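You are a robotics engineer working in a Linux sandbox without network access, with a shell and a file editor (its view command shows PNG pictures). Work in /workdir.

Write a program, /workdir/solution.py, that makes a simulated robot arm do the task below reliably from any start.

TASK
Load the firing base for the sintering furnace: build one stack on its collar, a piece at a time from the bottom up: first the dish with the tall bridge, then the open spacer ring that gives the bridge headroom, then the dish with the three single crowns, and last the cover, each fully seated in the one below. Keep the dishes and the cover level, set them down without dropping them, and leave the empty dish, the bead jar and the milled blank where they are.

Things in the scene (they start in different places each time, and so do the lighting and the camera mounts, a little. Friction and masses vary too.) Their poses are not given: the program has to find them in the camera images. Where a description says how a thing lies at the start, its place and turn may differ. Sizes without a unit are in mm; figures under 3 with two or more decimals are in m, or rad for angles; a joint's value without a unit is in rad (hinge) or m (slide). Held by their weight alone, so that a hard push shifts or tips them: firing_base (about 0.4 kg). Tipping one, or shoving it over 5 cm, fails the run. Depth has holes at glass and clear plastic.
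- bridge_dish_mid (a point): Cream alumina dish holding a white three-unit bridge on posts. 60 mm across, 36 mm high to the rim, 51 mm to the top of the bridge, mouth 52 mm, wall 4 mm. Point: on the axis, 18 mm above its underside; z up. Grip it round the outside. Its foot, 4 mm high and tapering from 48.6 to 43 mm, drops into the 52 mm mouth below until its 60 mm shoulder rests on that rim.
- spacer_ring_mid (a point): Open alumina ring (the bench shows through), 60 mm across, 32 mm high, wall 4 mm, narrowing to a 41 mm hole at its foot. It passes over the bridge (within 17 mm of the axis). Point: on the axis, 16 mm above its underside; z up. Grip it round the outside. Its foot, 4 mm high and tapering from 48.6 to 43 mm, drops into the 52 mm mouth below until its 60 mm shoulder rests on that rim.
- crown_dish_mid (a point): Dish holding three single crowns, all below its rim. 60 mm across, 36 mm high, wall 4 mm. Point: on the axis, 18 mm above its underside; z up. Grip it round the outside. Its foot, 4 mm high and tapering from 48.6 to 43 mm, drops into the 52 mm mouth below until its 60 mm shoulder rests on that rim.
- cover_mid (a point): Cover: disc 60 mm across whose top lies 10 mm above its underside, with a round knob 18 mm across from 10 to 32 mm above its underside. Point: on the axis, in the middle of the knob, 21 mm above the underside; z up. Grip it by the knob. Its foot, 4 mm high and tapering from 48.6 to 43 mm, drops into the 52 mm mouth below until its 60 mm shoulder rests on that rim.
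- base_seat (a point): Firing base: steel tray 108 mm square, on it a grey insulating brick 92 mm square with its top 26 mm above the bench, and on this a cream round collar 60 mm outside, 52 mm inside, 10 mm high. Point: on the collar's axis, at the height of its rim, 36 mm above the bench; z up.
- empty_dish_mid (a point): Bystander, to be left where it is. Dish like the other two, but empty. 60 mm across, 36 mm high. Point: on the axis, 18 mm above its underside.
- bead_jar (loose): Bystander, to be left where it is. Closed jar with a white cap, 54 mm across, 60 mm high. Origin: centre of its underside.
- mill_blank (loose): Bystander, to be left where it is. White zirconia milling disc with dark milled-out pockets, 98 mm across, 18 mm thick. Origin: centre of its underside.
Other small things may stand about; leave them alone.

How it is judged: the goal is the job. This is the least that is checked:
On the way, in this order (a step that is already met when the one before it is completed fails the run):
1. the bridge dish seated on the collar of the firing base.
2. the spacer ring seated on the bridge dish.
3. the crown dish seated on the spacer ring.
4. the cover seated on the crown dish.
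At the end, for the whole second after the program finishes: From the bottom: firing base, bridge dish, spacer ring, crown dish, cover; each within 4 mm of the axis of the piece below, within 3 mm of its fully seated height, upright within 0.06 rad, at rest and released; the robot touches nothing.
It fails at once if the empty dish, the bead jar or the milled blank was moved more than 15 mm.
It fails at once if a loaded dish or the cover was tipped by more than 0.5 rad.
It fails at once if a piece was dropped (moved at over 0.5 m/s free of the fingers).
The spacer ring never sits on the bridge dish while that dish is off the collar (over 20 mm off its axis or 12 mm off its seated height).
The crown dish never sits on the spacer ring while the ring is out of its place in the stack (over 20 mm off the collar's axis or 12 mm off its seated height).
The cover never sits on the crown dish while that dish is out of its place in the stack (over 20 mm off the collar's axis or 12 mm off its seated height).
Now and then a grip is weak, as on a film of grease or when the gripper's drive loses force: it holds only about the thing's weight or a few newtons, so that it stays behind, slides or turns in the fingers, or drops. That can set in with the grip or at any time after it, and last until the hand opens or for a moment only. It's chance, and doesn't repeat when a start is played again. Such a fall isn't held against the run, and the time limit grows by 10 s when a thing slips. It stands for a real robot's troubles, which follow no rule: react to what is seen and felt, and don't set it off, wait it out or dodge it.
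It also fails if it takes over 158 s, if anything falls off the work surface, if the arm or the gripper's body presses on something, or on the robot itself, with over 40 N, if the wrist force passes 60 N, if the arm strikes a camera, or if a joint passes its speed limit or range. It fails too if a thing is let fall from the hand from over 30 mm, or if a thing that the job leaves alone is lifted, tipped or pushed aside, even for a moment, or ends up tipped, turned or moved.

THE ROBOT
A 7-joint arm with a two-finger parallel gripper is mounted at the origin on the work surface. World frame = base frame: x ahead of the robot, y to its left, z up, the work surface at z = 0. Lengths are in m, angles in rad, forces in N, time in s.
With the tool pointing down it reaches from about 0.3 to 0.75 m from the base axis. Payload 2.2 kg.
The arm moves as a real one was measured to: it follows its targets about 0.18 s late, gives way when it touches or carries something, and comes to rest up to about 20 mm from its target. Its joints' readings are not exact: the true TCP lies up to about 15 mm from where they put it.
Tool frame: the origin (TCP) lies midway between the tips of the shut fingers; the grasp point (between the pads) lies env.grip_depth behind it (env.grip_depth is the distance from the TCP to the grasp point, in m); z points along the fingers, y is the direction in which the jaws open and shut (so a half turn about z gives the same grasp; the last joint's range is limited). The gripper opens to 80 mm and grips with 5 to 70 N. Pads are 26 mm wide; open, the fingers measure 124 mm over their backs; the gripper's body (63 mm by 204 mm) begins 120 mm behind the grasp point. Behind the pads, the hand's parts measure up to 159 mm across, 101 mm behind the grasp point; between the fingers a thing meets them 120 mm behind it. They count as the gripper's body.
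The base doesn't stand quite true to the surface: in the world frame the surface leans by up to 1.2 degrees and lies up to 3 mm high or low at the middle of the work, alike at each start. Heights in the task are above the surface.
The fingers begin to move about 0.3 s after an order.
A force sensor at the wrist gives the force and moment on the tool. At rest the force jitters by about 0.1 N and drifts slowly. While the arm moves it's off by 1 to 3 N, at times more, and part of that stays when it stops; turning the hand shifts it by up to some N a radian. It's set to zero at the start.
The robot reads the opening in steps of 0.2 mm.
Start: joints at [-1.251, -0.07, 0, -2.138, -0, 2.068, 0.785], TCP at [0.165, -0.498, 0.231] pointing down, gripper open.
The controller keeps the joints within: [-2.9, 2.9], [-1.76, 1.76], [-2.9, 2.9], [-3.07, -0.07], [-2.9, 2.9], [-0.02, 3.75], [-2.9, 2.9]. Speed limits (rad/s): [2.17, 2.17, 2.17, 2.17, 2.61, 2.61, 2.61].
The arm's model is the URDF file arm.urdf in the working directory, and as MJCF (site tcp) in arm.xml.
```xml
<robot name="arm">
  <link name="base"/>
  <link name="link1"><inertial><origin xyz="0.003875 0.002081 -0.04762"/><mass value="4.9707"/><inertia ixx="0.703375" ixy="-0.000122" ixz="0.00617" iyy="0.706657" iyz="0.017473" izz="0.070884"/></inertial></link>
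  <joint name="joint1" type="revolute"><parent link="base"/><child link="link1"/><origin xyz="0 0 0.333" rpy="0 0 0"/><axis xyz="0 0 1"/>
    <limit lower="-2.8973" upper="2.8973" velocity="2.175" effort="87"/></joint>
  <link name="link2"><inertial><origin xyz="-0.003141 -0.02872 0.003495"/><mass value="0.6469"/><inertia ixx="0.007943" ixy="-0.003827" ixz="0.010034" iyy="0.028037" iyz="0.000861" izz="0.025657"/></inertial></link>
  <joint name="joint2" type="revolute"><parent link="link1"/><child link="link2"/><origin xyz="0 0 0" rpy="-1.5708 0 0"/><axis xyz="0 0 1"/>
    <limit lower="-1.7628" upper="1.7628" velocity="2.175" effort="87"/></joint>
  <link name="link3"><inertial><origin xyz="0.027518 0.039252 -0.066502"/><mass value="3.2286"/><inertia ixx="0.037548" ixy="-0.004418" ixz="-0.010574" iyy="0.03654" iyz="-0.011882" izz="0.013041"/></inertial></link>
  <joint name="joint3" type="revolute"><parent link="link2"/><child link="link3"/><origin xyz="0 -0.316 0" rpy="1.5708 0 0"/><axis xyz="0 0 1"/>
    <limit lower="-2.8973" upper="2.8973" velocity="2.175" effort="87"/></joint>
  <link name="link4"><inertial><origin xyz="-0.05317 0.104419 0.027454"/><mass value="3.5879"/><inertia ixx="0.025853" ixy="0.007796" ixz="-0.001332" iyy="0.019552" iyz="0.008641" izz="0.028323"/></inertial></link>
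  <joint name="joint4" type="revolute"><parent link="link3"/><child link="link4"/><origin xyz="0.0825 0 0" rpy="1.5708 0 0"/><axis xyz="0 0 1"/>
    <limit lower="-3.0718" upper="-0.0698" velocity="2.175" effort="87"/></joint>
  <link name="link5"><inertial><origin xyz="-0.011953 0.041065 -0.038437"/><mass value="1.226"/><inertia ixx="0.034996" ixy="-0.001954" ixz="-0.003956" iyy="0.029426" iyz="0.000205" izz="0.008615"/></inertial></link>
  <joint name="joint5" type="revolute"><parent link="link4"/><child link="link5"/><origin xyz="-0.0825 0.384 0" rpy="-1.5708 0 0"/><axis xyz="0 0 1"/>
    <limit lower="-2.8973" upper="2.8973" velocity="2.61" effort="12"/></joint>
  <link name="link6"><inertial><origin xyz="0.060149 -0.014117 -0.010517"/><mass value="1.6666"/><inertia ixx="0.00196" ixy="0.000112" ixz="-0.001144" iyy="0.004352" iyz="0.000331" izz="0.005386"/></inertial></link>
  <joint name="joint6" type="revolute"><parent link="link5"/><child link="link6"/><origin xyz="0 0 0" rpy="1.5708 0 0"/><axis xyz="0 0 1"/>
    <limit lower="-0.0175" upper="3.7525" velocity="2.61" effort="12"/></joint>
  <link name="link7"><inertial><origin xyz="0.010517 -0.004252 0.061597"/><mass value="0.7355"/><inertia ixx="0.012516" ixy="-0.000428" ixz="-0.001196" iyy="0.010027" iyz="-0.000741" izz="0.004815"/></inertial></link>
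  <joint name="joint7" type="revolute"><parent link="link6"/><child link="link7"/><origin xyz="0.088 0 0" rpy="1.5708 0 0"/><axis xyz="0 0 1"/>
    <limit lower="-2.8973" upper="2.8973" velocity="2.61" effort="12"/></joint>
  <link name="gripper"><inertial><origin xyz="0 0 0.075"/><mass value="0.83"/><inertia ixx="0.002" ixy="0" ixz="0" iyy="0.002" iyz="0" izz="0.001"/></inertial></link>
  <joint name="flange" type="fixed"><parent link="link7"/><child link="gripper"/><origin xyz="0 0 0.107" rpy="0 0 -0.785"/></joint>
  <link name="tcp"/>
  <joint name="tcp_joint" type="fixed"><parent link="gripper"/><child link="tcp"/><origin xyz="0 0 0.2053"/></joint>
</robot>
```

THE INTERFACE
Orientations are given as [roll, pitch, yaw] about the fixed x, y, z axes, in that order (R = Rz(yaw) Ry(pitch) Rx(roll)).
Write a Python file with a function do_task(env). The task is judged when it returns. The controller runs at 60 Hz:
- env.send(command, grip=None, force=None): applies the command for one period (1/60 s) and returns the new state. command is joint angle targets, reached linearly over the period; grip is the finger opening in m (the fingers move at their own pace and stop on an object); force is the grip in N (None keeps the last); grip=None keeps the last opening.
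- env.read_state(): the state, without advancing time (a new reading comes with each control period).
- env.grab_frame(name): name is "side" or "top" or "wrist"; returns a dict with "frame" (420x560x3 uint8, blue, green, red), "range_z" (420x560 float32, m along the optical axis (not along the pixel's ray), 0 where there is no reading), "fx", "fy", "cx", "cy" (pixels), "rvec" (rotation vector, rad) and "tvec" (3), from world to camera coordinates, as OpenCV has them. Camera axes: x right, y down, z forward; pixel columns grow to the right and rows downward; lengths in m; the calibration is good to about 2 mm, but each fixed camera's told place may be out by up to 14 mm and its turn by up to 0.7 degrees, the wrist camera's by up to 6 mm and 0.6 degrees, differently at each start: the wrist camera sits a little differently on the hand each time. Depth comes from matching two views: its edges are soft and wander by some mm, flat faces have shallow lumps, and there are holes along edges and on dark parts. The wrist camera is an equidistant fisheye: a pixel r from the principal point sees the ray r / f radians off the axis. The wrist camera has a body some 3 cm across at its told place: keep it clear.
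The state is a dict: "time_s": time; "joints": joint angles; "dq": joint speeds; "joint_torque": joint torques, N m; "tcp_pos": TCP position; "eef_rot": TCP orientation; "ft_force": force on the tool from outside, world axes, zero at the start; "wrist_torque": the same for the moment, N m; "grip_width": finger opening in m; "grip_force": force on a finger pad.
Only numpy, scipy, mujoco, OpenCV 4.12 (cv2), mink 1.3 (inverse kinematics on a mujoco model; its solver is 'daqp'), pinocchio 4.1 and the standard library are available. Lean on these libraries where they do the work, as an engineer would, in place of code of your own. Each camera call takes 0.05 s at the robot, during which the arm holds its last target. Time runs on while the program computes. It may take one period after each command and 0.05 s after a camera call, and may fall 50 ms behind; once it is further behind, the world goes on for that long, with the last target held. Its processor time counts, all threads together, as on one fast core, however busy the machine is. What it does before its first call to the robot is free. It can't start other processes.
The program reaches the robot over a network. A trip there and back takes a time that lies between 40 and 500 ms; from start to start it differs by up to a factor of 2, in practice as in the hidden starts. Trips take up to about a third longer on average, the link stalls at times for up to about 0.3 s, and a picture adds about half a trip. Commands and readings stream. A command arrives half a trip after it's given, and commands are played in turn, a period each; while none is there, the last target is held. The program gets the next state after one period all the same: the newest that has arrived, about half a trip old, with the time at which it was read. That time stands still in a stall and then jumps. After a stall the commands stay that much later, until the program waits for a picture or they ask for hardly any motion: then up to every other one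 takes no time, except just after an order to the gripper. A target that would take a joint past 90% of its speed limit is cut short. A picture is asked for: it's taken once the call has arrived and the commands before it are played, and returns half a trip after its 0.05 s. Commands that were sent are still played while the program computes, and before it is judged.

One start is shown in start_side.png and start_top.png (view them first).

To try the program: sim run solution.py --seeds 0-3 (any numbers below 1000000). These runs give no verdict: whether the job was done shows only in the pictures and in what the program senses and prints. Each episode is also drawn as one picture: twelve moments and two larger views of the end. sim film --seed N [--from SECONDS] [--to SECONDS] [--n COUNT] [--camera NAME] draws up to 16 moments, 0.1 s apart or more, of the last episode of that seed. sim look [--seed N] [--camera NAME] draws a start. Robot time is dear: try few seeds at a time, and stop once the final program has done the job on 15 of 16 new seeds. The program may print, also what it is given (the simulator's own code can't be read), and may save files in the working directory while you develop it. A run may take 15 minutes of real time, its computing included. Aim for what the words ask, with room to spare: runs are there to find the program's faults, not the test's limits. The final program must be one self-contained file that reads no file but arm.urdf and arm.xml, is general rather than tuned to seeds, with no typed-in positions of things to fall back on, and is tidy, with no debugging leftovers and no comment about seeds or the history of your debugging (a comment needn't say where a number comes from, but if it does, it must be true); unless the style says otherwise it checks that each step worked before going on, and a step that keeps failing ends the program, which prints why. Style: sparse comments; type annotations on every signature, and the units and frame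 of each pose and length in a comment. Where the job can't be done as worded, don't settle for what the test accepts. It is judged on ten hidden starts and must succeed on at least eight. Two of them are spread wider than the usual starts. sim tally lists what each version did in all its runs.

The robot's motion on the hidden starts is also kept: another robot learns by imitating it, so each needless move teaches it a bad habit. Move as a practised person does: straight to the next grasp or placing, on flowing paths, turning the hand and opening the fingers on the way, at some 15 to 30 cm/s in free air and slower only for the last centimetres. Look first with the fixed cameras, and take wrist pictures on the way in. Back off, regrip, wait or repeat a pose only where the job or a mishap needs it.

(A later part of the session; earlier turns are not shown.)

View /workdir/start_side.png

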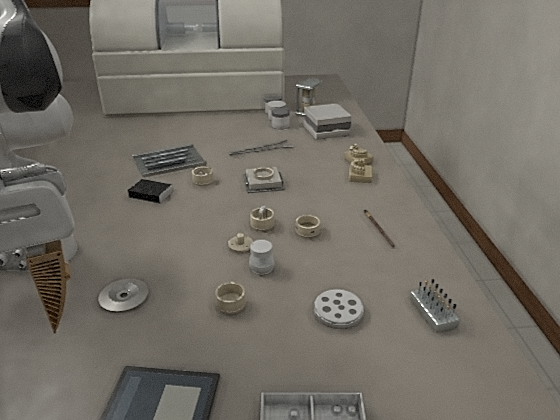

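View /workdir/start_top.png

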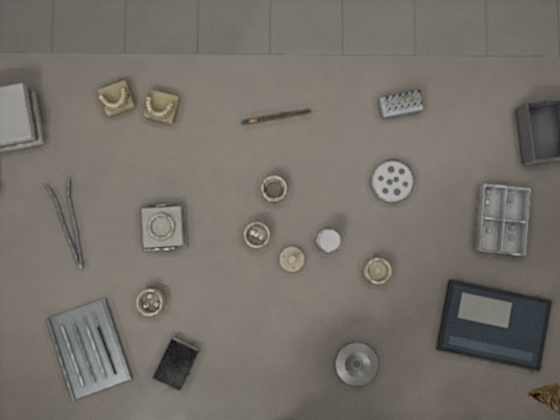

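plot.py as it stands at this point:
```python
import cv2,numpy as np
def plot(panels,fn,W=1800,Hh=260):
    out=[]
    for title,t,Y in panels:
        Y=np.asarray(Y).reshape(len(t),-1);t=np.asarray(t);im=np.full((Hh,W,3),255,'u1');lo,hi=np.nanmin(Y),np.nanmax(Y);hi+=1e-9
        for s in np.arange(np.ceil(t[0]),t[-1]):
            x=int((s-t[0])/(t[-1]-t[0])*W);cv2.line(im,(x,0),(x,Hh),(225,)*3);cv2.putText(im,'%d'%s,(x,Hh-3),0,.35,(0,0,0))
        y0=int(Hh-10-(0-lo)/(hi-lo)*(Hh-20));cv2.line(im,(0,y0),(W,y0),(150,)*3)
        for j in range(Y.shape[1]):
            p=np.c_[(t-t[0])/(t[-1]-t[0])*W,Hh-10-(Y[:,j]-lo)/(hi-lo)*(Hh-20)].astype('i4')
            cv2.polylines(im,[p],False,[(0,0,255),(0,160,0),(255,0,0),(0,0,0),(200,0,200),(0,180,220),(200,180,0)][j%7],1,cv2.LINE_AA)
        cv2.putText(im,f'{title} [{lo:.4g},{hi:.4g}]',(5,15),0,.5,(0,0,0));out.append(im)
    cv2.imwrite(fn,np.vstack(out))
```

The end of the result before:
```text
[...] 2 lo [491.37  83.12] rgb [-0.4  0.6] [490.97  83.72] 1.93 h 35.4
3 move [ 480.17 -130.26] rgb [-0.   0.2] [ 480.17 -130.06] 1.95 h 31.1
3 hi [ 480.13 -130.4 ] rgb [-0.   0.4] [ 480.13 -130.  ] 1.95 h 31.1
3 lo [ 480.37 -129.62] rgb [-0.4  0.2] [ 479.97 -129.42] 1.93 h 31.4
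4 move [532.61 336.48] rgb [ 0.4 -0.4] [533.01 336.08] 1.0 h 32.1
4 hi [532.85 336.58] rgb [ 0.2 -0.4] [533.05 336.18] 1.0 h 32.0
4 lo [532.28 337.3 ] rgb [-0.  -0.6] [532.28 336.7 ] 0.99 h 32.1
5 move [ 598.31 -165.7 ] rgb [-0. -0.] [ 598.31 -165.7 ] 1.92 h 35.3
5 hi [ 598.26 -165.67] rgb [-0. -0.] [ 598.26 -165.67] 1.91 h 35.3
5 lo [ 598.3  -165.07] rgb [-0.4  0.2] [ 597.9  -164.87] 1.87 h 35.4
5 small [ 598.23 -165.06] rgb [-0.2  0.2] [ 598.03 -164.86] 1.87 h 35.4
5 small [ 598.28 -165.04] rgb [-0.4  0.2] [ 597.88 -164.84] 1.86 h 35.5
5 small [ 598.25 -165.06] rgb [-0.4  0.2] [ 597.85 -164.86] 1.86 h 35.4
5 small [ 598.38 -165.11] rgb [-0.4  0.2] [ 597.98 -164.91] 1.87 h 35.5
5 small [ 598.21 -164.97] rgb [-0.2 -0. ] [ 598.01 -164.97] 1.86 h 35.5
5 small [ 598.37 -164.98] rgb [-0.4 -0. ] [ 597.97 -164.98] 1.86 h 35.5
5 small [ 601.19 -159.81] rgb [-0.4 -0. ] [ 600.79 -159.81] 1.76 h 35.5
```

```bash
cd /workdir; cat > solution.py <<'E'
"""Stack bridge dish, spacer ring, crown dish and cover on the firing base.

Lengths are in m and angles in rad unless stated. Frames:
  map:  world as the top camera reports it, with z measured from the bench;
  arm:  world as the joint readings report it;
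  tool: origin at the TCP, z along the fingers, y along the jaws' travel.
A pose is [x, y, z, yaw, pitch] of the TCP in the arm frame; pitch 0 points straight down.
"""
from collections import deque
from dataclasses import dataclass
from typing import Any, Callable, Iterator

import cv2
import mink
import mujoco
import numpy as np
from scipy.spatial import cKDTree

Array = np.ndarray
cv2.setNumThreads(1)

DT = 1 / 60  # s
FAST, NEAR, SLOW, CREEP = 0.26, 0.13, 0.045, 0.02  # TCP speeds, m/s
TURN_RATE = 1.3  # rad/s
GRIP_FORCE = 25.0  # N
FOOT = 0.004  # m, underside of a piece to its shoulder
RIM_RADIUS = 0.028  # m, middle of the wall
COLLAR_HEIGHT = 0.036  # m above the bench
KNOB_HEIGHT = 0.022  # m above the cover's disc
ATTEMPTS = 4


@dataclass(frozen=True)
class Piece:
    name: str
    top: float  # m, underside to the rim (cover: to the top of the knob)
    peak: float  # m, underside to the highest point
    tip: float  # m, underside to the fingertips when held
    width: float  # m, across the part that is gripped
    opening: float  # m, of the jaws around it


BRIDGE = Piece("bridge dish", 0.036, 0.051, 0.010, 0.060, 0.080)
RING = Piece("spacer ring", 0.032, 0.032, 0.009, 0.060, 0.080)
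CROWN = Piece("crown dish", 0.036, 0.036, 0.010, 0.060, 0.080)
COVER = Piece("cover", 0.032, 0.032, 0.0145, 0.018, 0.045)
ORDER = (BRIDGE, RING, CROWN, COVER)
BASE, EMPTY = "firing base", "empty dish"


@dataclass
class Face:
    """A rim, or the top of the cover's knob."""
    centre: Array  # m, in the frame of the points it was fitted to
    normal: Array  # unit vector, upward

    @property
    def tilt(self) -> float:  # rad from that frame's z axis
        return float(np.arccos(min(self.normal[2], 1.0)))


class Abort(Exception):
    """The job cannot go on."""


class Mishap(Exception):
    """This attempt at a piece has failed."""


def rotation(pose: Array) -> Array:
    """Tool-to-arm rotation of a pose."""
    return mink.SO3.from_rpy_radians(np.pi, pose[4], pose[3]).as_matrix()


def transform(points: Array, rot: Array, shift: Array) -> Array:
    """rot @ p + shift for every point, on one thread."""
    return cv2.transform(points.reshape(-1, 1, 3), np.c_[rot, shift]).reshape(points.shape)


def distance(points: Array, xy: Array) -> Array:
    """Horizontal distance in m, both in the same frame."""
    return np.hypot(points[..., 0] - xy[0], points[..., 1] - xy[1])


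def fit_plane(points: Array, start: float, bands: tuple[float, ...]) -> Array:
    """[a, b, c] of z = a x + b y + c, from z = start through shrinking inlier bands (m)."""
    rows = np.c_[points[:, :2], np.ones(len(points))]
    plane = np.array([0.0, 0.0, start])
    for band in bands:
        keep = np.abs(points[:, 2] - np.einsum("ij,j", rows, plane)) < band
        gram = np.einsum("ni,nj", rows[keep], rows[keep]) + 1e-9 * np.eye(3)
        plane = np.linalg.solve(gram, np.einsum("ni,n", rows[keep], points[keep, 2]))
    return plane


def band_mean(image: Array, inner: float, outer: float, cell: float) -> Array:
    """Mean over an annulus round every cell; radii and cell size in m."""
    n = int(outer / cell) + 1
    radius = np.hypot(*np.mgrid[-n:n + 1, -n:n + 1]) * cell
    kernel = ((radius >= inner) & (radius < outer)).astype(np.float32)
    return cv2.filter2D(image, -1, kernel / kernel.sum(), borderType=cv2.BORDER_REPLICATE)


class Survey:
    """What the top camera shows: places (xy) and obstacles (xyz), in m in the map frame."""
    CELL = 0.0025  # m
    XS, YS = np.arange(0.14, 0.88, CELL), np.arange(-0.60, 0.60, CELL)  # m, map frame

    def __init__(self, shot: dict[str, Any]) -> None:
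        rot, shift = cv2.Rodrigues(shot["rvec"])[0], shot["tvec"]
        depth = np.where(shot["range_z"] > 0, shot["range_z"], cv2.medianBlur(shot["range_z"], 5))
        v, u = np.indices(depth.shape, np.float32)
        rays = cv2.merge([(u - np.float32(shot["cx"])) / np.float32(shot["fx"]),
                          (v - np.float32(shot["cy"])) / np.float32(shot["fy"]), np.ones_like(u)])
        points = transform(rays * depth[..., None], rot.T, -rot.T @ shift)
        bench = points[::6, ::6].reshape(-1, 3)
        bench = bench[(np.abs(bench[:, 2]) < 0.06) & (distance(bench, np.array([0.5, 0.0])) < 0.4)]
        a, b, c = fit_plane(bench, np.median(bench[:, 2]), (0.02, 0.01, 0.006, 0.004))
        height = (points[..., 2] - a * points[..., 0] - b * points[..., 1] - c).astype(np.float32)

        solid = np.dstack([points[..., :2], cv2.medianBlur(height, 3)])[::2, ::2].reshape(-1, 3)
        self.obstacles = solid[(solid[:, 2] > 0.007) & (solid[:, 2] < 0.15) & (solid[:, 0] > 0.2)]

        x, y = np.meshgrid(self.XS, self.YS, indexing="ij")
        seen = transform(np.dstack([x, y, a * x + b * y + c + 0.028]).astype(np.float32), rot, shift)
        pixels = seen[..., :2] / seen[..., 2:] * [shot["fx"], shot["fy"]] + [shot["cx"], shot["cy"]]
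        pixels = pixels.astype(np.float32)
        self.height = np.clip(cv2.remap(height, pixels, None, cv2.INTER_LINEAR), -0.01, 0.07)
        blue, green, red = cv2.split(cv2.remap(shot["frame"], pixels, None, cv2.INTER_LINEAR).astype(np.float32))
        self.cream = (red - blue) / (red + green + blue + 1)

        # Profiles are (inner radius, outer radius, height) in m, as this camera's soft depth shows them.
        self.places: dict[str, Array] = {}
        for xy in self._matches(((0.023, 0.029, 0.022), (0.036, 0.041, 0.001)), 4, 0.0075):
            self.places.setdefault(self._cup_name(xy), xy)
        for xy in self._matches(((0, 0.006, 0.027), (0.015, 0.026, 0.010), (0.035, 0.040, 0.001)), 1, 0.0055):
            self.places[COVER.name] = xy
        for xy in self._matches(((0, 0.020, 0.026), (0.024, 0.030, 0.031), (0.035, 0.043, 0.026)), 1, 0.0055):
            self.places[BASE] = xy

    def _matches(self, profile: tuple[tuple[float, float, float], ...], count: int,
                 limit: float) -> Iterator[Array]:
        """Places (m, map frame) that fit a round height profile within `limit` m rms, best first."""
        misfit = sum(band_mean((self.height - h) ** 2, r0, r1, self.CELL) for r0, r1, h in profile) / len(profile)
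        for _ in range(count):
            least, _, (j, i), _ = cv2.minMaxLoc(misfit)
            if least > limit ** 2:
                return
            yield np.array([self.XS[i], self.YS[j]])
            cv2.circle(misfit, (j, i), round(0.05 / self.CELL), 1.0, -1)

    def _cup_name(self, xy: Array) -> str:
        """Tell the cup at xy (m, map frame) by what is in it."""
        r = np.hypot(self.XS[:, None] - xy[0], self.YS - xy[1])
        inside = self.height[r < 0.015]
        high = np.percentile(inside, 90)
        if high > 0.030:
            return BRIDGE.name
        if inside.mean() < 0.0045:
            return RING.name
        white = self.cream[(r > 0.024) & (r < 0.030)].mean() - np.percentile(self.cream[r < 0.018], 10)
        return CROWN.name if (high - 0.0165) / 0.003 + (white - 0.012) / 0.012 > 0 else EMPTY


def slab_peaks(points: Array, near: Array, reach: float, rise: float,
               score: Callable[[Array, float], Array], count: int) -> Iterator[Array]:
    """Best-scoring spots in level slices, within `reach` m beside and `rise` m above or below `near`.

    Points, `near` and the results are in m in one upright frame.
    """
    cell = 0.002
    half = reach + 0.04
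    size = int(2 * half / cell) + 1
    index = np.rint((points[:, :2] - near[:2] + half) / cell).astype(int)
    inside = ((index >= 0) & (index < size)).all(axis=1)
    index, z = index[inside], points[inside, 2]
    levels = near[2] + np.arange(-rise, rise + 1e-6, 0.003)
    scores = np.zeros((len(levels), size, size), np.float32)
    for k, level in enumerate(levels):
        filled = np.zeros((size, size), np.float32)
        filled[tuple(index[np.abs(z - level) < 0.003].T)] = 1
        scores[k] = score(filled, cell)
    axis = np.arange(size) * cell - half
    scores[:, np.hypot(axis[:, None], axis) > reach] = 0
    for _ in range(count):
        k, i, j = np.unravel_index(scores.argmax(), scores.shape)
        if scores[k, i, j] < 0.12:
            return
        yield np.array([near[0] + axis[i], near[1] + axis[j], levels[k]])
        scores[:, np.hypot(axis[:, None] - axis[i], axis - axis[j]) < 0.02] = 0


def rim_score(filled: Array, cell: float) -> Array:
    return (band_mean(filled, 0.026, 0.030, cell) - 0.6 * band_mean(filled, 0.019, 0.023, cell)
            - 0.6 * band_mean(filled, 0.033, 0.037, cell))


def knob_score(filled: Array, cell: float) -> Array:
    return band_mean(filled, 0, 0.008, cell) - 2 * band_mean(filled, 0.012, 0.020, cell)


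def fit_rim(points: Array, start: Array, level: bool) -> Face | None:
    """Refine a rim from a rough centre (m, the points' frame). A `level` one may be half hidden."""
    local = points[(np.abs(distance(points, start) - RIM_RADIUS) < 0.009)
                   & (np.abs(points[:, 2] - start[2]) < 0.02)] - start
    centre, normal = np.zeros(3), np.array([0.0, 0.0, 1.0])
    for scale in (0.004, 0.003, 0.003, 0.002, 0.002, 0.0015, 0.0015, 0.0012, 0.0012):
        offset = local - centre
        above = np.einsum("ij,j", offset, normal)
        flat = offset - above[:, None] * normal
        radius = np.linalg.norm(flat, axis=1)
        out = flat[:, :2] / radius[:, None]
        # Points below the estimate are mostly wall, so they count for less.
        weight = np.exp(-0.5 * ((radius - RIM_RADIUS) / 0.0025) ** 2
                        - 0.5 * (above / np.where(above < 0, scale, 1.5 * scale)) ** 2)
        if weight.sum() < 30:
            return None
        rows = np.c_[out * (not level), np.ones(len(out))]
        centre[:2] += np.linalg.solve(np.einsum("n,ni,nj", weight, out, out) + np.eye(2),
                                      np.einsum("n,ni,n", weight, out, radius - RIM_RADIUS))
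        step = np.linalg.solve(np.einsum("n,ni,nj", weight, rows, rows) + np.eye(3),
                               np.einsum("n,ni,n", weight, rows, above))
        centre[2] += step[2]
        normal[:2] -= step[:2] / RIM_RADIUS
        normal /= np.linalg.norm(normal)
    sectors = np.histogram(np.arctan2(out[:, 1], out[:, 0]), 24, (-np.pi, np.pi), weights=weight)[0]
    if (sectors > 0.25 * np.percentile(sectors, 90)).sum() < (7 if level else 15):
        return None
    return Face(start + centre, normal)


def fit_knob(points: Array, start: Array) -> Face | None:
    """Refine the top of the cover's knob from a rough centre (m, the points' frame)."""
    local = points[distance(points, start) < 0.04] - start
    r = distance(local, np.zeros(2))
    disc = local[(r > 0.012) & (r < 0.026) & (np.abs(local[:, 2] + KNOB_HEIGHT) < 0.012)]
    if len(disc) < 200:
        return None
    plane = fit_plane(disc, np.median(disc[:, 2]), (0.008, 0.004, 0.002, 0.0015))
    normal = np.r_[-plane[:2], 1.0] / np.hypot(np.linalg.norm(plane[:2]), 1.0)
    above = np.einsum("ij,j", local - [0, 0, plane[2]], normal)
    knob = local[(r < 0.014) & (np.abs(above - KNOB_HEIGHT) < 0.002)]
    return Face(start + knob.mean(axis=0), normal) if len(knob) > 60 else None


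def cup_name(points: Array, rim: Face) -> str:
    """Tell a cup by what is in it; points and rim in m in one upright frame."""
    offset = points[distance(points, rim.centre) < 0.03] - rim.centre
    above = np.einsum("ij,j", offset, rim.normal)
    above = above[np.linalg.norm(offset - above[:, None] * rim.normal, axis=1) < 0.018]
    if (above > 0.007).sum() > 0.05 * len(above):
        return BRIDGE.name
    if (above < -0.029).sum() > 0.5 * len(above):
        return RING.name
    return CROWN.name if (above > -0.018).sum() > 0.06 * len(above) else EMPTY


def find_faces(points: Array, knob: bool, near: Array, reach: float, rise: float,
               level: bool = False) -> Iterator[Face]:
    """Rims or knobs round `near`, best first; units and frames as for slab_peaks."""
    points = points[(np.abs(points[:, 2] - near[2]) < rise + 0.04) & (distance(points, near) < reach + 0.04)]
    for start in slab_peaks(points, near, reach, rise, knob_score if knob else rim_score, 5):
        face = fit_knob(points, start) if knob else fit_rim(points, start, level)
        if face is not None:
            yield face


@dataclass
class View:
    """A wrist picture as points, without the fingers."""
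    points: Array  # m, arm frame
    tcp: Array  # m, arm frame, when it was taken
    rot: Array  # tool to arm


class WristCamera:
    """Fisheye depth camera, its mount corrected from where it sees the open fingers."""

    def __init__(self, env: Any) -> None:
        self.env = env
        shot, state = env.grab_frame("wrist"), env.read_state()
        v, u = np.indices(shot["range_z"].shape)
        a, b = (u - shot["cx"]) / shot["fx"], (v - shot["cy"]) / shot["fy"]
        angle = np.hypot(a, b) + 1e-9
        self.rays = np.dstack([a * np.tan(angle) / angle, b * np.tan(angle) / angle,
                               np.ones_like(a)]).astype(np.float32)
        tool = mink.SO3.from_rpy_radians(*state["eef_rot"]).as_matrix()
        camera = cv2.Rodrigues(shot["rvec"])[0].T
        self.rot = tool.T @ camera  # camera to tool
        self.told = tool.T @ (-camera @ shot["tvec"] - state["tcp_pos"])  # m, tool frame
        self.place = self.told - self._finger_offset(self._tool_points(shot, self.told))  # m, tool frame

    def _tool_points(self, shot: dict[str, Any], place: Array) -> Array:
        """Points in m in the tool frame, for a camera at `place` (m, tool frame)."""
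        depth = shot["range_z"]
        points = transform(self.rays * depth[..., None], self.rot, place).reshape(-1, 3)
        return np.compress(depth.ravel() > 0, points, axis=0)

    @staticmethod
    def _finger_offset(points: Array) -> Array:
        """How far the fingers appear from where they are (m, tool frame)."""
        x, y, z = points.T
        x, y, z = points[(z > -0.075) & (z < -0.015) & (np.abs(y) < 0.085) & (np.abs(x) < 0.025)].T
        if len(x) < 2000:
            raise Abort("the wrist camera does not see the fingers")
        front = np.percentile(x, 80)
        pads, tips = [], []
        for side in (y > 0, y < 0):
            pads.append(np.median(y[side & (np.abs(x - front + 0.012) < 0.006)]))
            face = side & (x > front - 0.0025)
            tips.append(np.percentile(z[face] + np.abs(y[face] - pads[-1]) / 0.42, 95))  # where the taper ends
        return np.array([front - 0.0125, np.mean(pads), np.mean(tips) - 0.006])

    def look(self) -> View:
        shot = self.env.grab_frame("wrist")
        camera = cv2.Rodrigues(shot["rvec"])[0].T
        rot = camera @ self.rot.T
        tcp = -camera @ shot["tvec"] - rot @ self.told
        points = self._tool_points(shot, self.place)
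        x, y, z = points.T
        finger = (z < 0.003) & (np.abs(x) < 0.016) & (np.abs(y) > self.env.read_state()["grip_width"] / 2 - 0.0005)
        return View(transform(np.compress(~finger & (z > -0.07), points, axis=0), rot, tcp), tcp, rot)


class Arm:
    """Follows a queue of poses on a smoothed path, making up for the servo's lag, sag and friction."""
    # Servo model fitted to logged motion: joint springs and dampers plus Cartesian ones at the flange.
    JOINT_K = np.diag([40.0, 30, 50, 25, 35, 25, 10])  # N m/rad
    JOINT_D = np.diag([4.0, 6, 5, 5, 3, 2, 1])  # N m s/rad
    FLANGE_K = np.diag([400.0] * 3 + [15.0] * 3)  # N/m, N m/rad
    FLANGE_D = np.diag([37.0] * 3 + [2.0] * 3)  # N s/m, N m s/rad
    FRICTION = np.array([1.0, 1.15, 0.9, 1.05, 0.5, 0.55, 0.52])  # N m
    FLANGE = 0.2053  # m behind the TCP
    WINDOW = np.hanning(28)[1:-1] / np.hanning(28).sum()

    def __init__(self, env: Any) -> None:
        self.env = env
        self.model = mujoco.MjModel.from_xml_path("arm.xml")
        self.config = mink.Configuration(self.model)
        self.reach_task = mink.FrameTask("tcp", "site", 1.0, 1.0, lm_damping=1e-6)
        self.elbow_task = mink.PostureTask(self.model, [0, 0, 0.02, 0, 0, 0, 0])
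        self.elbow_task.set_target(np.zeros(7))
        self.state = env.read_state()
        self.config.update(self.state["joints"])
        self.lead = np.r_[self.state["tcp_pos"], self.state["eef_rot"][2], 0.0]  # pose before smoothing
        self.pose = self.lead.copy()  # pose after smoothing
        self.trail = deque([self.lead] * len(self.WINDOW), len(self.WINDOW))
        self.queue: deque[tuple[Array, float]] = deque()
        self.wanted = deque([self._solve()] * 22, 22)  # rad, the latest joint references
        self.forces = deque([0.0] * 30, 30)  # N, the latest upward forces on the tool
        self.sag = np.array([-0.3, -1.5, 0.0, 1.2, 0.0, 0.2, 0.0])  # N m, adapted on the way
        self.adapting = True
        self.opening = ORDER[0].opening  # m
        self.held: float | None = None  # m, opening on the piece in the hand

    @property
    def tcp(self) -> Array:  # m, arm frame
        return self.state["tcp_pos"]

    def _solve(self) -> Array:
        """Joint angles (rad) for the smoothed pose."""
        turn = mink.SO3.from_rpy_radians(np.pi, self.pose[4], self.pose[3])
        self.reach_task.set_target(mink.SE3.from_rotation_and_translation(turn, self.pose[:3]))
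        for _ in range(2):
            step = mink.solve_ik(self.config, [self.reach_task, self.elbow_task], 1.0, "daqp")
            self.config.integrate_inplace(step, 1.0)
        return self.config.q.copy()

    def _advance(self) -> None:
        left = DT
        while self.queue and left > 0:
            goal, speed = self.queue[0]
            gap = goal - self.lead
            need = max(np.linalg.norm(gap[:3]) / speed, np.linalg.norm(gap[3:]) / TURN_RATE)
            self.lead = self.queue.popleft()[0] if need <= left else self.lead + gap * left / need
            left -= need
        self.trail.append(self.lead)
        self.pose = self.WINDOW @ np.array(self.trail)

    def _command(self) -> Array:
        """Joint targets (rad) that make the servo deliver the torque the path needs."""
        self.wanted.append(self._solve())
        wanted = np.array(self.wanted)
        speed = (wanted[-1] - wanted[-2]) / DT
        acceleration = (wanted[-1] - 2 * wanted[-2] + wanted[-3]) / DT ** 2
        data, jac, inertial = self.config.data, np.zeros((6, 7)), np.zeros(7)
        flange = data.site_xpos[0] - self.FLANGE * data.site_xmat[0].reshape(3, 3)[:, 2]
        mujoco.mj_jac(self.model, data, jac[:3], jac[3:], flange, self.model.site_bodyid[0])
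        mujoco.mj_forward(self.model, data)
        mujoco.mj_mulM(self.model, data, inertial, acceleration)
        stiffness = self.JOINT_K + jac.T @ self.FLANGE_K @ jac
        damping = self.JOINT_D + jac.T @ self.FLANGE_D @ jac

        # The link's delay varies, so the error is taken to the nearest point of the recent path.
        offsets, steps = wanted[:-6] - self.state["joints"], np.diff(wanted[:-5], axis=0)
        share = np.clip(-(offsets * steps).sum(axis=1) / ((steps ** 2).sum(axis=1) + 1e-12), 0, 1)
        offsets += share[:, None] * steps
        error = np.clip(offsets[(offsets ** 2).sum(axis=1).argmin()], -0.01, 0.01)
        if self.adapting:
            self.sag += 1.5 * DT * stiffness @ error
        torque = (damping @ speed + inertial + self.sag + 0.7 * stiffness @ error
                  + self.FRICTION * np.tanh((speed + 2.0 * error) / 0.005))
        return wanted[-1] + np.linalg.solve(stiffness, torque)

    def tick(self) -> None:
        self._advance()
        self.state = self.env.send(self._command(), grip=self.opening, force=GRIP_FORCE)
        self.forces.append(self.state["ft_force"][2])
        if self.held is not None and self.state["grip_width"] < self.held - 0.004:
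            self.held = None
            raise Mishap("it slipped from the fingers")

    def add(self, pose: Array, speed: float) -> None:
        """Queue a straight move to `pose` at `speed` m/s."""
        self.queue.append((np.array(pose, float), speed))

    def wait(self, seconds: float, until: Callable[[], bool] = lambda: False) -> bool:
        for _ in range(round(seconds / DT)):
            if until():
                return True
            self.tick()
        return until()

    def run(self, coast: float = 0.0) -> None:
        """Play the queue and `coast` s more; the smoothed path ends 0.43 s after the queue."""
        while self.queue:
            self.tick()
        self.wait(coast)

    def pressing(self, force: float) -> bool:
        """Has the upward force on the tool just risen by `force` N?"""
        recent = np.array(self.forces)
        return bool(np.median(recent[-5:]) - np.median(recent[:12]) > force)

    def stop_at(self, z: float) -> None:
        """End a slow descent at once, at height z (m, arm frame)."""
        self.queue.clear()
        self.lead = np.r_[self.lead[:2], z, self.lead[3:]]


def raised(pose: Array, dz: float) -> Array:
    """`pose` moved up by dz m."""
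    return pose + [0, 0, dz, 0, 0]


class Job:
    def __init__(self, env: Any) -> None:
        self.env = env
        self.arm = Arm(env)
        self.home = self.arm.lead.copy()  # pose clear of the top camera's view
        self.camera = WristCamera(env)
        self.survey = self._first_survey()
        self.obstacles = self.survey.obstacles  # m, map frame
        self.shift = np.zeros(3)  # m, map frame to arm frame, as last seen
        self.seat: Array | None = None  # m, arm frame: centre of the stack's top rim, once seen
        self.rim_height = COLLAR_HEIGHT  # m above the bench
        self.protrusion = 0.0  # m, of the stack above its top rim

    def _first_survey(self) -> Survey:
        for _ in range(3):
            survey = Survey(self.env.grab_frame("top"))
            missing = [name for name in [BASE] + [p.name for p in ORDER] if name not in survey.places]
            if not missing:
                return survey
        raise Abort(f"the top camera does not show: {', '.join(missing)}")

    def _seat_guess(self) -> Array:
        """Centre of the stack's top rim (m, arm frame)."""
        if self.seat is not None:
            return self.seat
        return np.r_[self.survey.places[BASE], self.rim_height] + self.shift

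    def _surroundings(self) -> Array:
        """Points on everything that stands on the bench, the stack included (m, arm frame)."""
        angles = np.linspace(0, 2 * np.pi, 24)
        top = np.c_[0.03 * np.cos(angles), 0.03 * np.sin(angles), np.full(24, self.protrusion)]
        return np.r_[self.obstacles + self.shift, top + self._seat_guess()]

    def _choose_yaw(self, spot: Array, opening: float) -> float:
        """Yaw (rad) with room for the hand and little turning, for the TCP at `spot` (m, arm frame)."""
        points = self._surroundings() - spot
        points = points[(distance(points, np.zeros(2)) > 0.038) & (distance(points, np.zeros(2)) < 0.15)
                        & (points[:, 2] > -0.012)]
        yaws = np.arctan2(spot[1], spot[0]) + np.arange(-1.7, 2.3, 0.05)
        now = self.arm.lead[3]
        yaws = np.r_[yaws, np.clip(now, yaws[0], yaws[-1])]
        cos, sin = np.cos(yaws)[:, None], np.sin(yaws)[:, None]
        x, y = np.abs(cos * points[:, 0] + sin * points[:, 1]), np.abs(cos * points[:, 1] - sin * points[:, 0])
        body = points[:, 2] > 0.095
        half_x, half_y = np.where(body, 0.035, 0.014), np.where(body, 0.102, opening / 2 + 0.022)
        room = np.hypot(np.maximum(x - half_x, 0), np.maximum(y - half_y, 0)).min(axis=1, initial=0.022)
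        return float(yaws[np.argmax(room - 0.004 * np.abs(yaws - now))])

    def _travel(self, goal: Array, hang: float) -> None:
        """Queue a rise and an arc to `goal` (a pose) over everything, with a load `hang` m below the TCP."""
        start = self.arm.queue[-1][0] if self.arm.queue else self.arm.lead
        path = np.linspace(start, goal, 25)
        radius = distance(path, np.zeros(2))
        path[:, :2] *= np.maximum(1, min(0.36, radius[0], radius[-1]) / radius)[:, None]
        things = self._surroundings()
        nearby = cKDTree(things[:, :2]).query_ball_point(path[:, :2], 0.075)
        floor = np.array([things[i, 2].max(initial=0.036 + self.shift[2]) for i in nearby]) + hang + 0.028
        floor[[0, -1]] = np.maximum(floor[[0, -1]], [start[2], goal[2]])
        i = 0
        while i < len(path) - 1:  # upper hull of the floor
            j = i + 1 + int(np.argmax((floor[i + 1:] - floor[i]) / np.arange(1, len(path) - i)))
            path[i:j + 1, 2] = np.linspace(floor[i], floor[j], j - i + 1)
            i = j
        for pose in path:
            self.arm.add(pose, FAST)

    def _look_on_arrival(self) -> View:
        """Take a wrist picture as the queued travel bends into the descent."""
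        self.arm.run()
        self.arm.add(raised(self.arm.lead, -0.012), SLOW)
        self.arm.wait(0.33)
        return self.camera.look()

    @staticmethod
    def _spot(view: View, piece: Piece, near: Array, reach: float, rise: float) -> Face | None:
        """The piece's top face, `reach` m beside and `rise` m off `near` (m, arm frame) at most."""
        for face in find_faces(view.points, piece is COVER, near, reach, rise):
            if piece is COVER or cup_name(view.points, face) == piece.name:
                return face
        return None

    def _approach(self, piece: Piece, place: Array) -> Face:
        """Go to the piece that stands at `place` (m, map frame) and find its top face (arm frame)."""
        near = np.r_[place, piece.top] + self.shift
        yaw = self._choose_yaw(near + [0, 0, piece.tip - piece.top], piece.opening)
        self._travel(np.r_[near[:2], near[2] + 0.065, yaw, 0], 0.0)
        self.arm.opening = piece.opening
        face = self._spot(self._look_on_arrival(), piece, near, 0.045, 0.018)
        if face is None:
            raise Mishap("it is not where the top camera showed it")
        self.shift = face.centre - np.r_[place, piece.top]
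        self.obstacles = self.obstacles[distance(self.obstacles, place) > 0.039]
        return face

    def _grasp(self, piece: Piece, face: Face) -> None:
        arm = self.arm
        if face.tilt > 0.45:
            raise Abort(f"the {piece.name} has tipped over")
        grasp = np.r_[face.centre - (piece.top - piece.tip) * face.normal, arm.lead[3], 0]
        grasp[3] = self._choose_yaw(grasp[:3], piece.opening)
        arm.queue.clear()
        arm.add(np.r_[grasp[:2], min(arm.lead[2], face.centre[2] + 0.028), grasp[3:]], NEAR)
        arm.add(raised(grasp, 0.008), NEAR)
        arm.add(grasp, SLOW)
        arm.run(0.1)
        if not arm.wait(1.0, lambda: np.linalg.norm(arm.tcp - grasp[:3]) < 0.007):
            raise Mishap("the fingers did not get down round it")
        arm.opening = 0.0
        arm.wait(2.0, lambda: arm.state["grip_force"] > 0.5 * GRIP_FORCE)
        width = arm.state["grip_width"]
        if abs(width - piece.width) > 0.005:
            raise Mishap(f"the fingers closed to {1000 * width:.0f} mm")
        arm.held = width
        arm.add(raised(grasp, 0.006), SLOW)

    def _aim(self, piece: Piece) -> Array:
        """Carry the piece over the stack and return the pose that seats it."""
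        arm, seat = self.arm, self._seat_guess()
        hang = piece.tip
        yaw = self._choose_yaw(seat + [0, 0, hang], piece.opening)
        # Stopping short on the side away from the camera leaves the seat in view past the piece.
        short = 0.022 if self.seat is None else 0.014
        self._travel(np.r_[seat[:2] - short * np.array([np.cos(yaw), np.sin(yaw)]),
                           seat[2] + self.protrusion + hang + 0.045, yaw, 0], hang)
        for _ in range(3):
            view = self._look_on_arrival()
            held = next(find_faces(view.points, piece is COVER, view.tcp + [0, 0, piece.top - hang - 0.009],
                                   0.015, 0.015), None)
            below = view.points[view.points[:, 2] < view.tcp[2] - hang - 0.008]
            rim = next(find_faces(below, False, seat, 0.03, 0.009, level=True), None)
            if held is not None and rim is not None:
                break
            arm.add(arm.lead + [-0.015 * np.cos(yaw), -0.015 * np.sin(yaw), 0.025, 0, 0], NEAR)
        else:
            raise Mishap("the seat was not seen" if held else "it was not seen in the fingers")
        self.seat = rim.centre
        shoulder = view.rot.T @ (held.centre - (piece.top - FOOT) * held.normal - view.tcp)  # m, tool frame
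        axis = view.rot.T @ held.normal
        pitch = np.arctan2(-axis[0], -axis[2])
        pose = np.r_[0, 0, 0, yaw, pitch if abs(pitch) > 0.035 else 0]
        pose[:3] = self.seat - rotation(pose) @ shoulder
        return pose

    def _lower(self, pose: Array) -> bool:
        """Lower the piece to `pose` until it bears; did it get all the way down?"""
        arm = self.arm
        entry = FOOT + self.protrusion  # m above `pose`, where the foot first passes anything
        arm.queue.clear()
        arm.add(np.r_[pose[:2], min(arm.lead[2], pose[2] + entry + 0.016), pose[3:]], NEAR)
        arm.add(raised(pose, entry + 0.003), SLOW)
        arm.run()
        arm.wait(1.0, lambda: distance(arm.tcp, pose) < 0.0015)
        arm.add(raised(pose, FOOT), SLOW)
        arm.add(raised(pose, -0.004), CREEP)
        arm.adapting = False
        arm.wait(1.4 + self.protrusion / SLOW,
                 lambda: arm.pressing(1.5 if arm.tcp[2] < pose[2] + 0.0015 else 5.0))
        arm.stop_at(arm.tcp[2] - 0.001)
        return bool(arm.tcp[2] < pose[2] + 0.0025)

    def _release(self, piece: Piece) -> None:
        """Open the fingers and rise clear of the piece."""
        arm = self.arm
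        arm.held, arm.opening = None, piece.opening
        if not arm.wait(2.0, lambda: arm.state["grip_width"] > piece.width + 0.004):
            raise Abort("the fingers do not open")
        arm.adapting = True
        arm.add(raised(arm.lead, 0.006), NEAR)
        arm.add(np.r_[raised(arm.lead, piece.peak - piece.tip + 0.03)[:4], 0], FAST)
        arm.run(0.3)

    def _place(self, piece: Piece) -> Face | None:
        """Seat the held piece, let go and find its top face (arm frame)."""
        for _ in range(3):
            if self._lower(self._aim(piece)):
                self._release(piece)
                return self._spot_on_stack(self.camera.look(), piece)
            self.arm.adapting = True
        raise Mishap("it does not go down into its seat")

    def _spot_on_stack(self, view: View, piece: Piece) -> Face | None:
        near = self._seat_guess() + [0, 0, piece.top - FOOT]
        return next(find_faces(view.points, piece is COVER, near, 0.02, 0.009), None)

    def _seated(self, piece: Piece, face: Face) -> bool:
        if self.seat is None:
            return False
        offset = face.centre - (piece.top - FOOT) * face.normal - self.seat
        return bool(np.hypot(*offset[:2]) < 0.0035 and abs(offset[2]) < 0.0022 and face.tilt < 0.05)

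    def _put_back(self, piece: Piece, origin: Face) -> None:
        """Set a piece that is still in the fingers down where it was picked up (arm frame)."""
        arm = self.arm
        spot = origin.centre - [0, 0, piece.top - piece.tip]
        pose = np.r_[spot, self._choose_yaw(spot, piece.opening), 0]
        if distance(arm.lead, pose) > 0.01:
            self._travel(raised(pose, 0.05), piece.tip + 0.02)
            arm.add(raised(pose, 0.045), NEAR)
            arm.run(0.3)
        arm.add(np.r_[pose[:2], pose[2] - 0.003, arm.lead[3], 0], SLOW)
        arm.adapting = False
        arm.wait(4.0, lambda: arm.pressing(3.0) or arm.tcp[2] < pose[2])
        arm.stop_at(arm.tcp[2])
        self._release(piece)

    def _recover(self, piece: Piece, origin: Face | None) -> Face | None:
        """Empty the hand safely and look for the piece below; `origin` is where it last stood (arm frame)."""
        arm = self.arm
        lost = np.array(arm.trail[0][:2])  # m, arm frame
        arm.queue.clear()
        arm.held, arm.adapting = None, True
        if arm.opening == 0 and not arm.wait(1.2, lambda: arm.state["grip_width"] < 0.005):
            self._put_back(piece, origin)
            lost = origin.centre[:2]
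        arm.opening = piece.opening
        self._travel(np.r_[lost, max(arm.lead[2], self.shift[2] + 0.12), arm.lead[3], 0], 0.0)
        arm.run(0.4)
        arm.wait(1.5, lambda: arm.state["grip_width"] > piece.opening - 0.003)
        view = self.camera.look()
        if distance(self._seat_guess(), lost) < 0.08 and (face := self._spot_on_stack(view, piece)):
            return face
        return self._spot(view, piece, np.r_[lost, self.shift[2] + piece.top + 0.018], 0.12, 0.024)

    def _resurvey(self, piece: Piece) -> Array:
        """Move out of the top camera's view and find the piece's place (m, map frame)."""
        self._travel(self.home, 0.0)
        self.arm.run(0.6)
        survey = Survey(self.env.grab_frame("top"))
        if piece.name not in survey.places:
            raise Abort(f"the {piece.name} is nowhere to be seen standing upright")
        self.obstacles = survey.obstacles
        self.survey.places.update({name: xy for name, xy in survey.places.items() if name != BASE})
        return survey.places[piece.name]

    def stack(self, piece: Piece) -> None:
        face: Face | None = None
        for attempt in range(ATTEMPTS):
            try:
                if face is None:
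                    place = self._resurvey(piece) if attempt else self.survey.places[piece.name]
                    face = self._approach(piece, place)
                self._grasp(piece, face)
                face = self._place(piece)
                trouble = "it is not seated"
            except Mishap as mishap:
                trouble = str(mishap)
                print(f"{piece.name}: {trouble}")
                face = self._recover(piece, face)
            if face is not None and self._seated(piece, face):
                print(f"{piece.name}: seated")
                self.seat = face.centre
                self.rim_height += piece.top - FOOT
                self.protrusion = piece.peak - piece.top
                return
        raise Abort(f"the {piece.name} failed {ATTEMPTS} times; the last time {trouble}")


def do_task(env: Any) -> None:
    try:
        job = Job(env)
        for piece in ORDER:
            job.stack(piece)
        job.arm.run(0.3)
        print("The stack is complete.")
    except Abort as reason:
        print(f"Stopped: {reason}")
E
cat > plant.py <<'E'
import mujoco,numpy as np,sys
from collections import deque
from scipy.spatial.transform import Rotation as Ro
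import solution as S
from plot import plot
class Env:
  def __init__(s,fs=1,delay=5,pay=0):
    s.m=m=mujoco.MjModel.from_xml_path('arm.xml');m.opt.timestep=1/960;m.opt.gravity[:]=0;m.dof_frictionloss[:]=np.array([1.02,1.2,1,1.1,.8,.56,.53])*fs;m.opt.noslip_iterations=5
    m.dof_solimp[:,:2]=.99,.999
    s.d=mujoco.MjData(m);s.d.qpos[:]=[-1.251,-.07,0,-2.14,0,2.068,.785];mujoco.mj_forward(m,s.d);s.Q=deque([s.d.qpos.copy()]*(delay-1));s.last=s.Q[0];s.pay=pay;s.log=[]
  def read_state(s):
    d=s.d;return dict(joints=d.qpos.copy(),tcp_pos=d.site_xpos[0].copy(),eef_rot=Ro.from_matrix(d.site_xmat[0].reshape(3,3)).as_euler('xyz'),ft_force=np.zeros(3),grip_width=.08)
  def send(s,c,**k):
    s.Q.append(c);c=s.Q.popleft();m,d=s.m,s.d;A=S.Arm;J=np.zeros((6,7))
    for i in range(16):
      t=s.last+(c-s.last)*(i+1)/16
      mujoco.mj_jac(m,d,J[:3],J[3:],d.site_xpos[0]-.2053*d.site_xmat[0].reshape(3,3)[:,2],m.site_bodyid[0])
      d.qfrc_applied[:]=(A.JOINT_K+J.T@A.FLANGE_K@J)@(t-d.qpos)-(A.JOINT_D+J.T@A.FLANGE_D@J)@d.qvel-np.array([-.3,-1.7,0,1.3,0,.2,0])-J[2]*s.pay
      mujoco.mj_step(m,d)
    s.last=c;s.log.append((d.site_xpos[0].copy(),s.arm.pose.copy(),d.qpos.copy(),c));return s.read_state()
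pan=[]
for fs,dl,pay in((1,6,0),(.8,9,1.5),(1.25,5,1.5)):
  e=Env(fs,dl,pay);a=e.arm=S.Arm(e);o=[]
  for g in ([.6,.1,.1,.5,0],[.42,-.2,.1,-.4,0],[.7,-.1,.15,0,0]):
    g=np.array(g);a.add(S.raised(a.lead,.05),S.FAST);a.add(g,S.FAST);a.run();a.add(S.raised(g,-.012),S.SLOW);a.wait(.33)
    for i in range(7):e.send(e.Q[-1])
    g=g+[.014,.005,-.05,0,0];a.add(S.raised(g,.02),S.NEAR);a.add(S.raised(g,.007),S.SLOW);a.run();o+=[S.distance(a.tcp,g)];a.add(g,S.CREEP);a.wait(.25);o+=[S.distance(a.tcp,g)];a.run(.3);o+=[S.distance(a.tcp,g)];a.wait(1);o+=[np.linalg.norm(a.tcp-g[:3])]
  print(np.round(np.array(o)*1e3,1))
  P=np.array([l[0] for l in e.log]);R=np.array([l[1][:3] for l in e.log]);t=np.arange(len(P))/60
  pan+=[('err',t[dl:],np.clip((P[dl:]-R[:-dl])*1e3,-8,8)),('v',t[1:],np.diff(P,axis=0)*60)]
plot(pan,'a.png',Hh=220)
E
python plant.py
```

View /workdir/a.png

```text
[3.5 1.  0.4 0.8 1.8 0.6 0.4 0.9 3.4 0.7 0.3 0.2]
[4.5 1.5 0.7 0.6 2.4 0.6 0.6 0.4 3.  1.5 0.4 0.8]
[3.8 1.8 1.2 1.3 3.6 1.1 0.6 0.9 3.5 1.  0.6 0.8]
```

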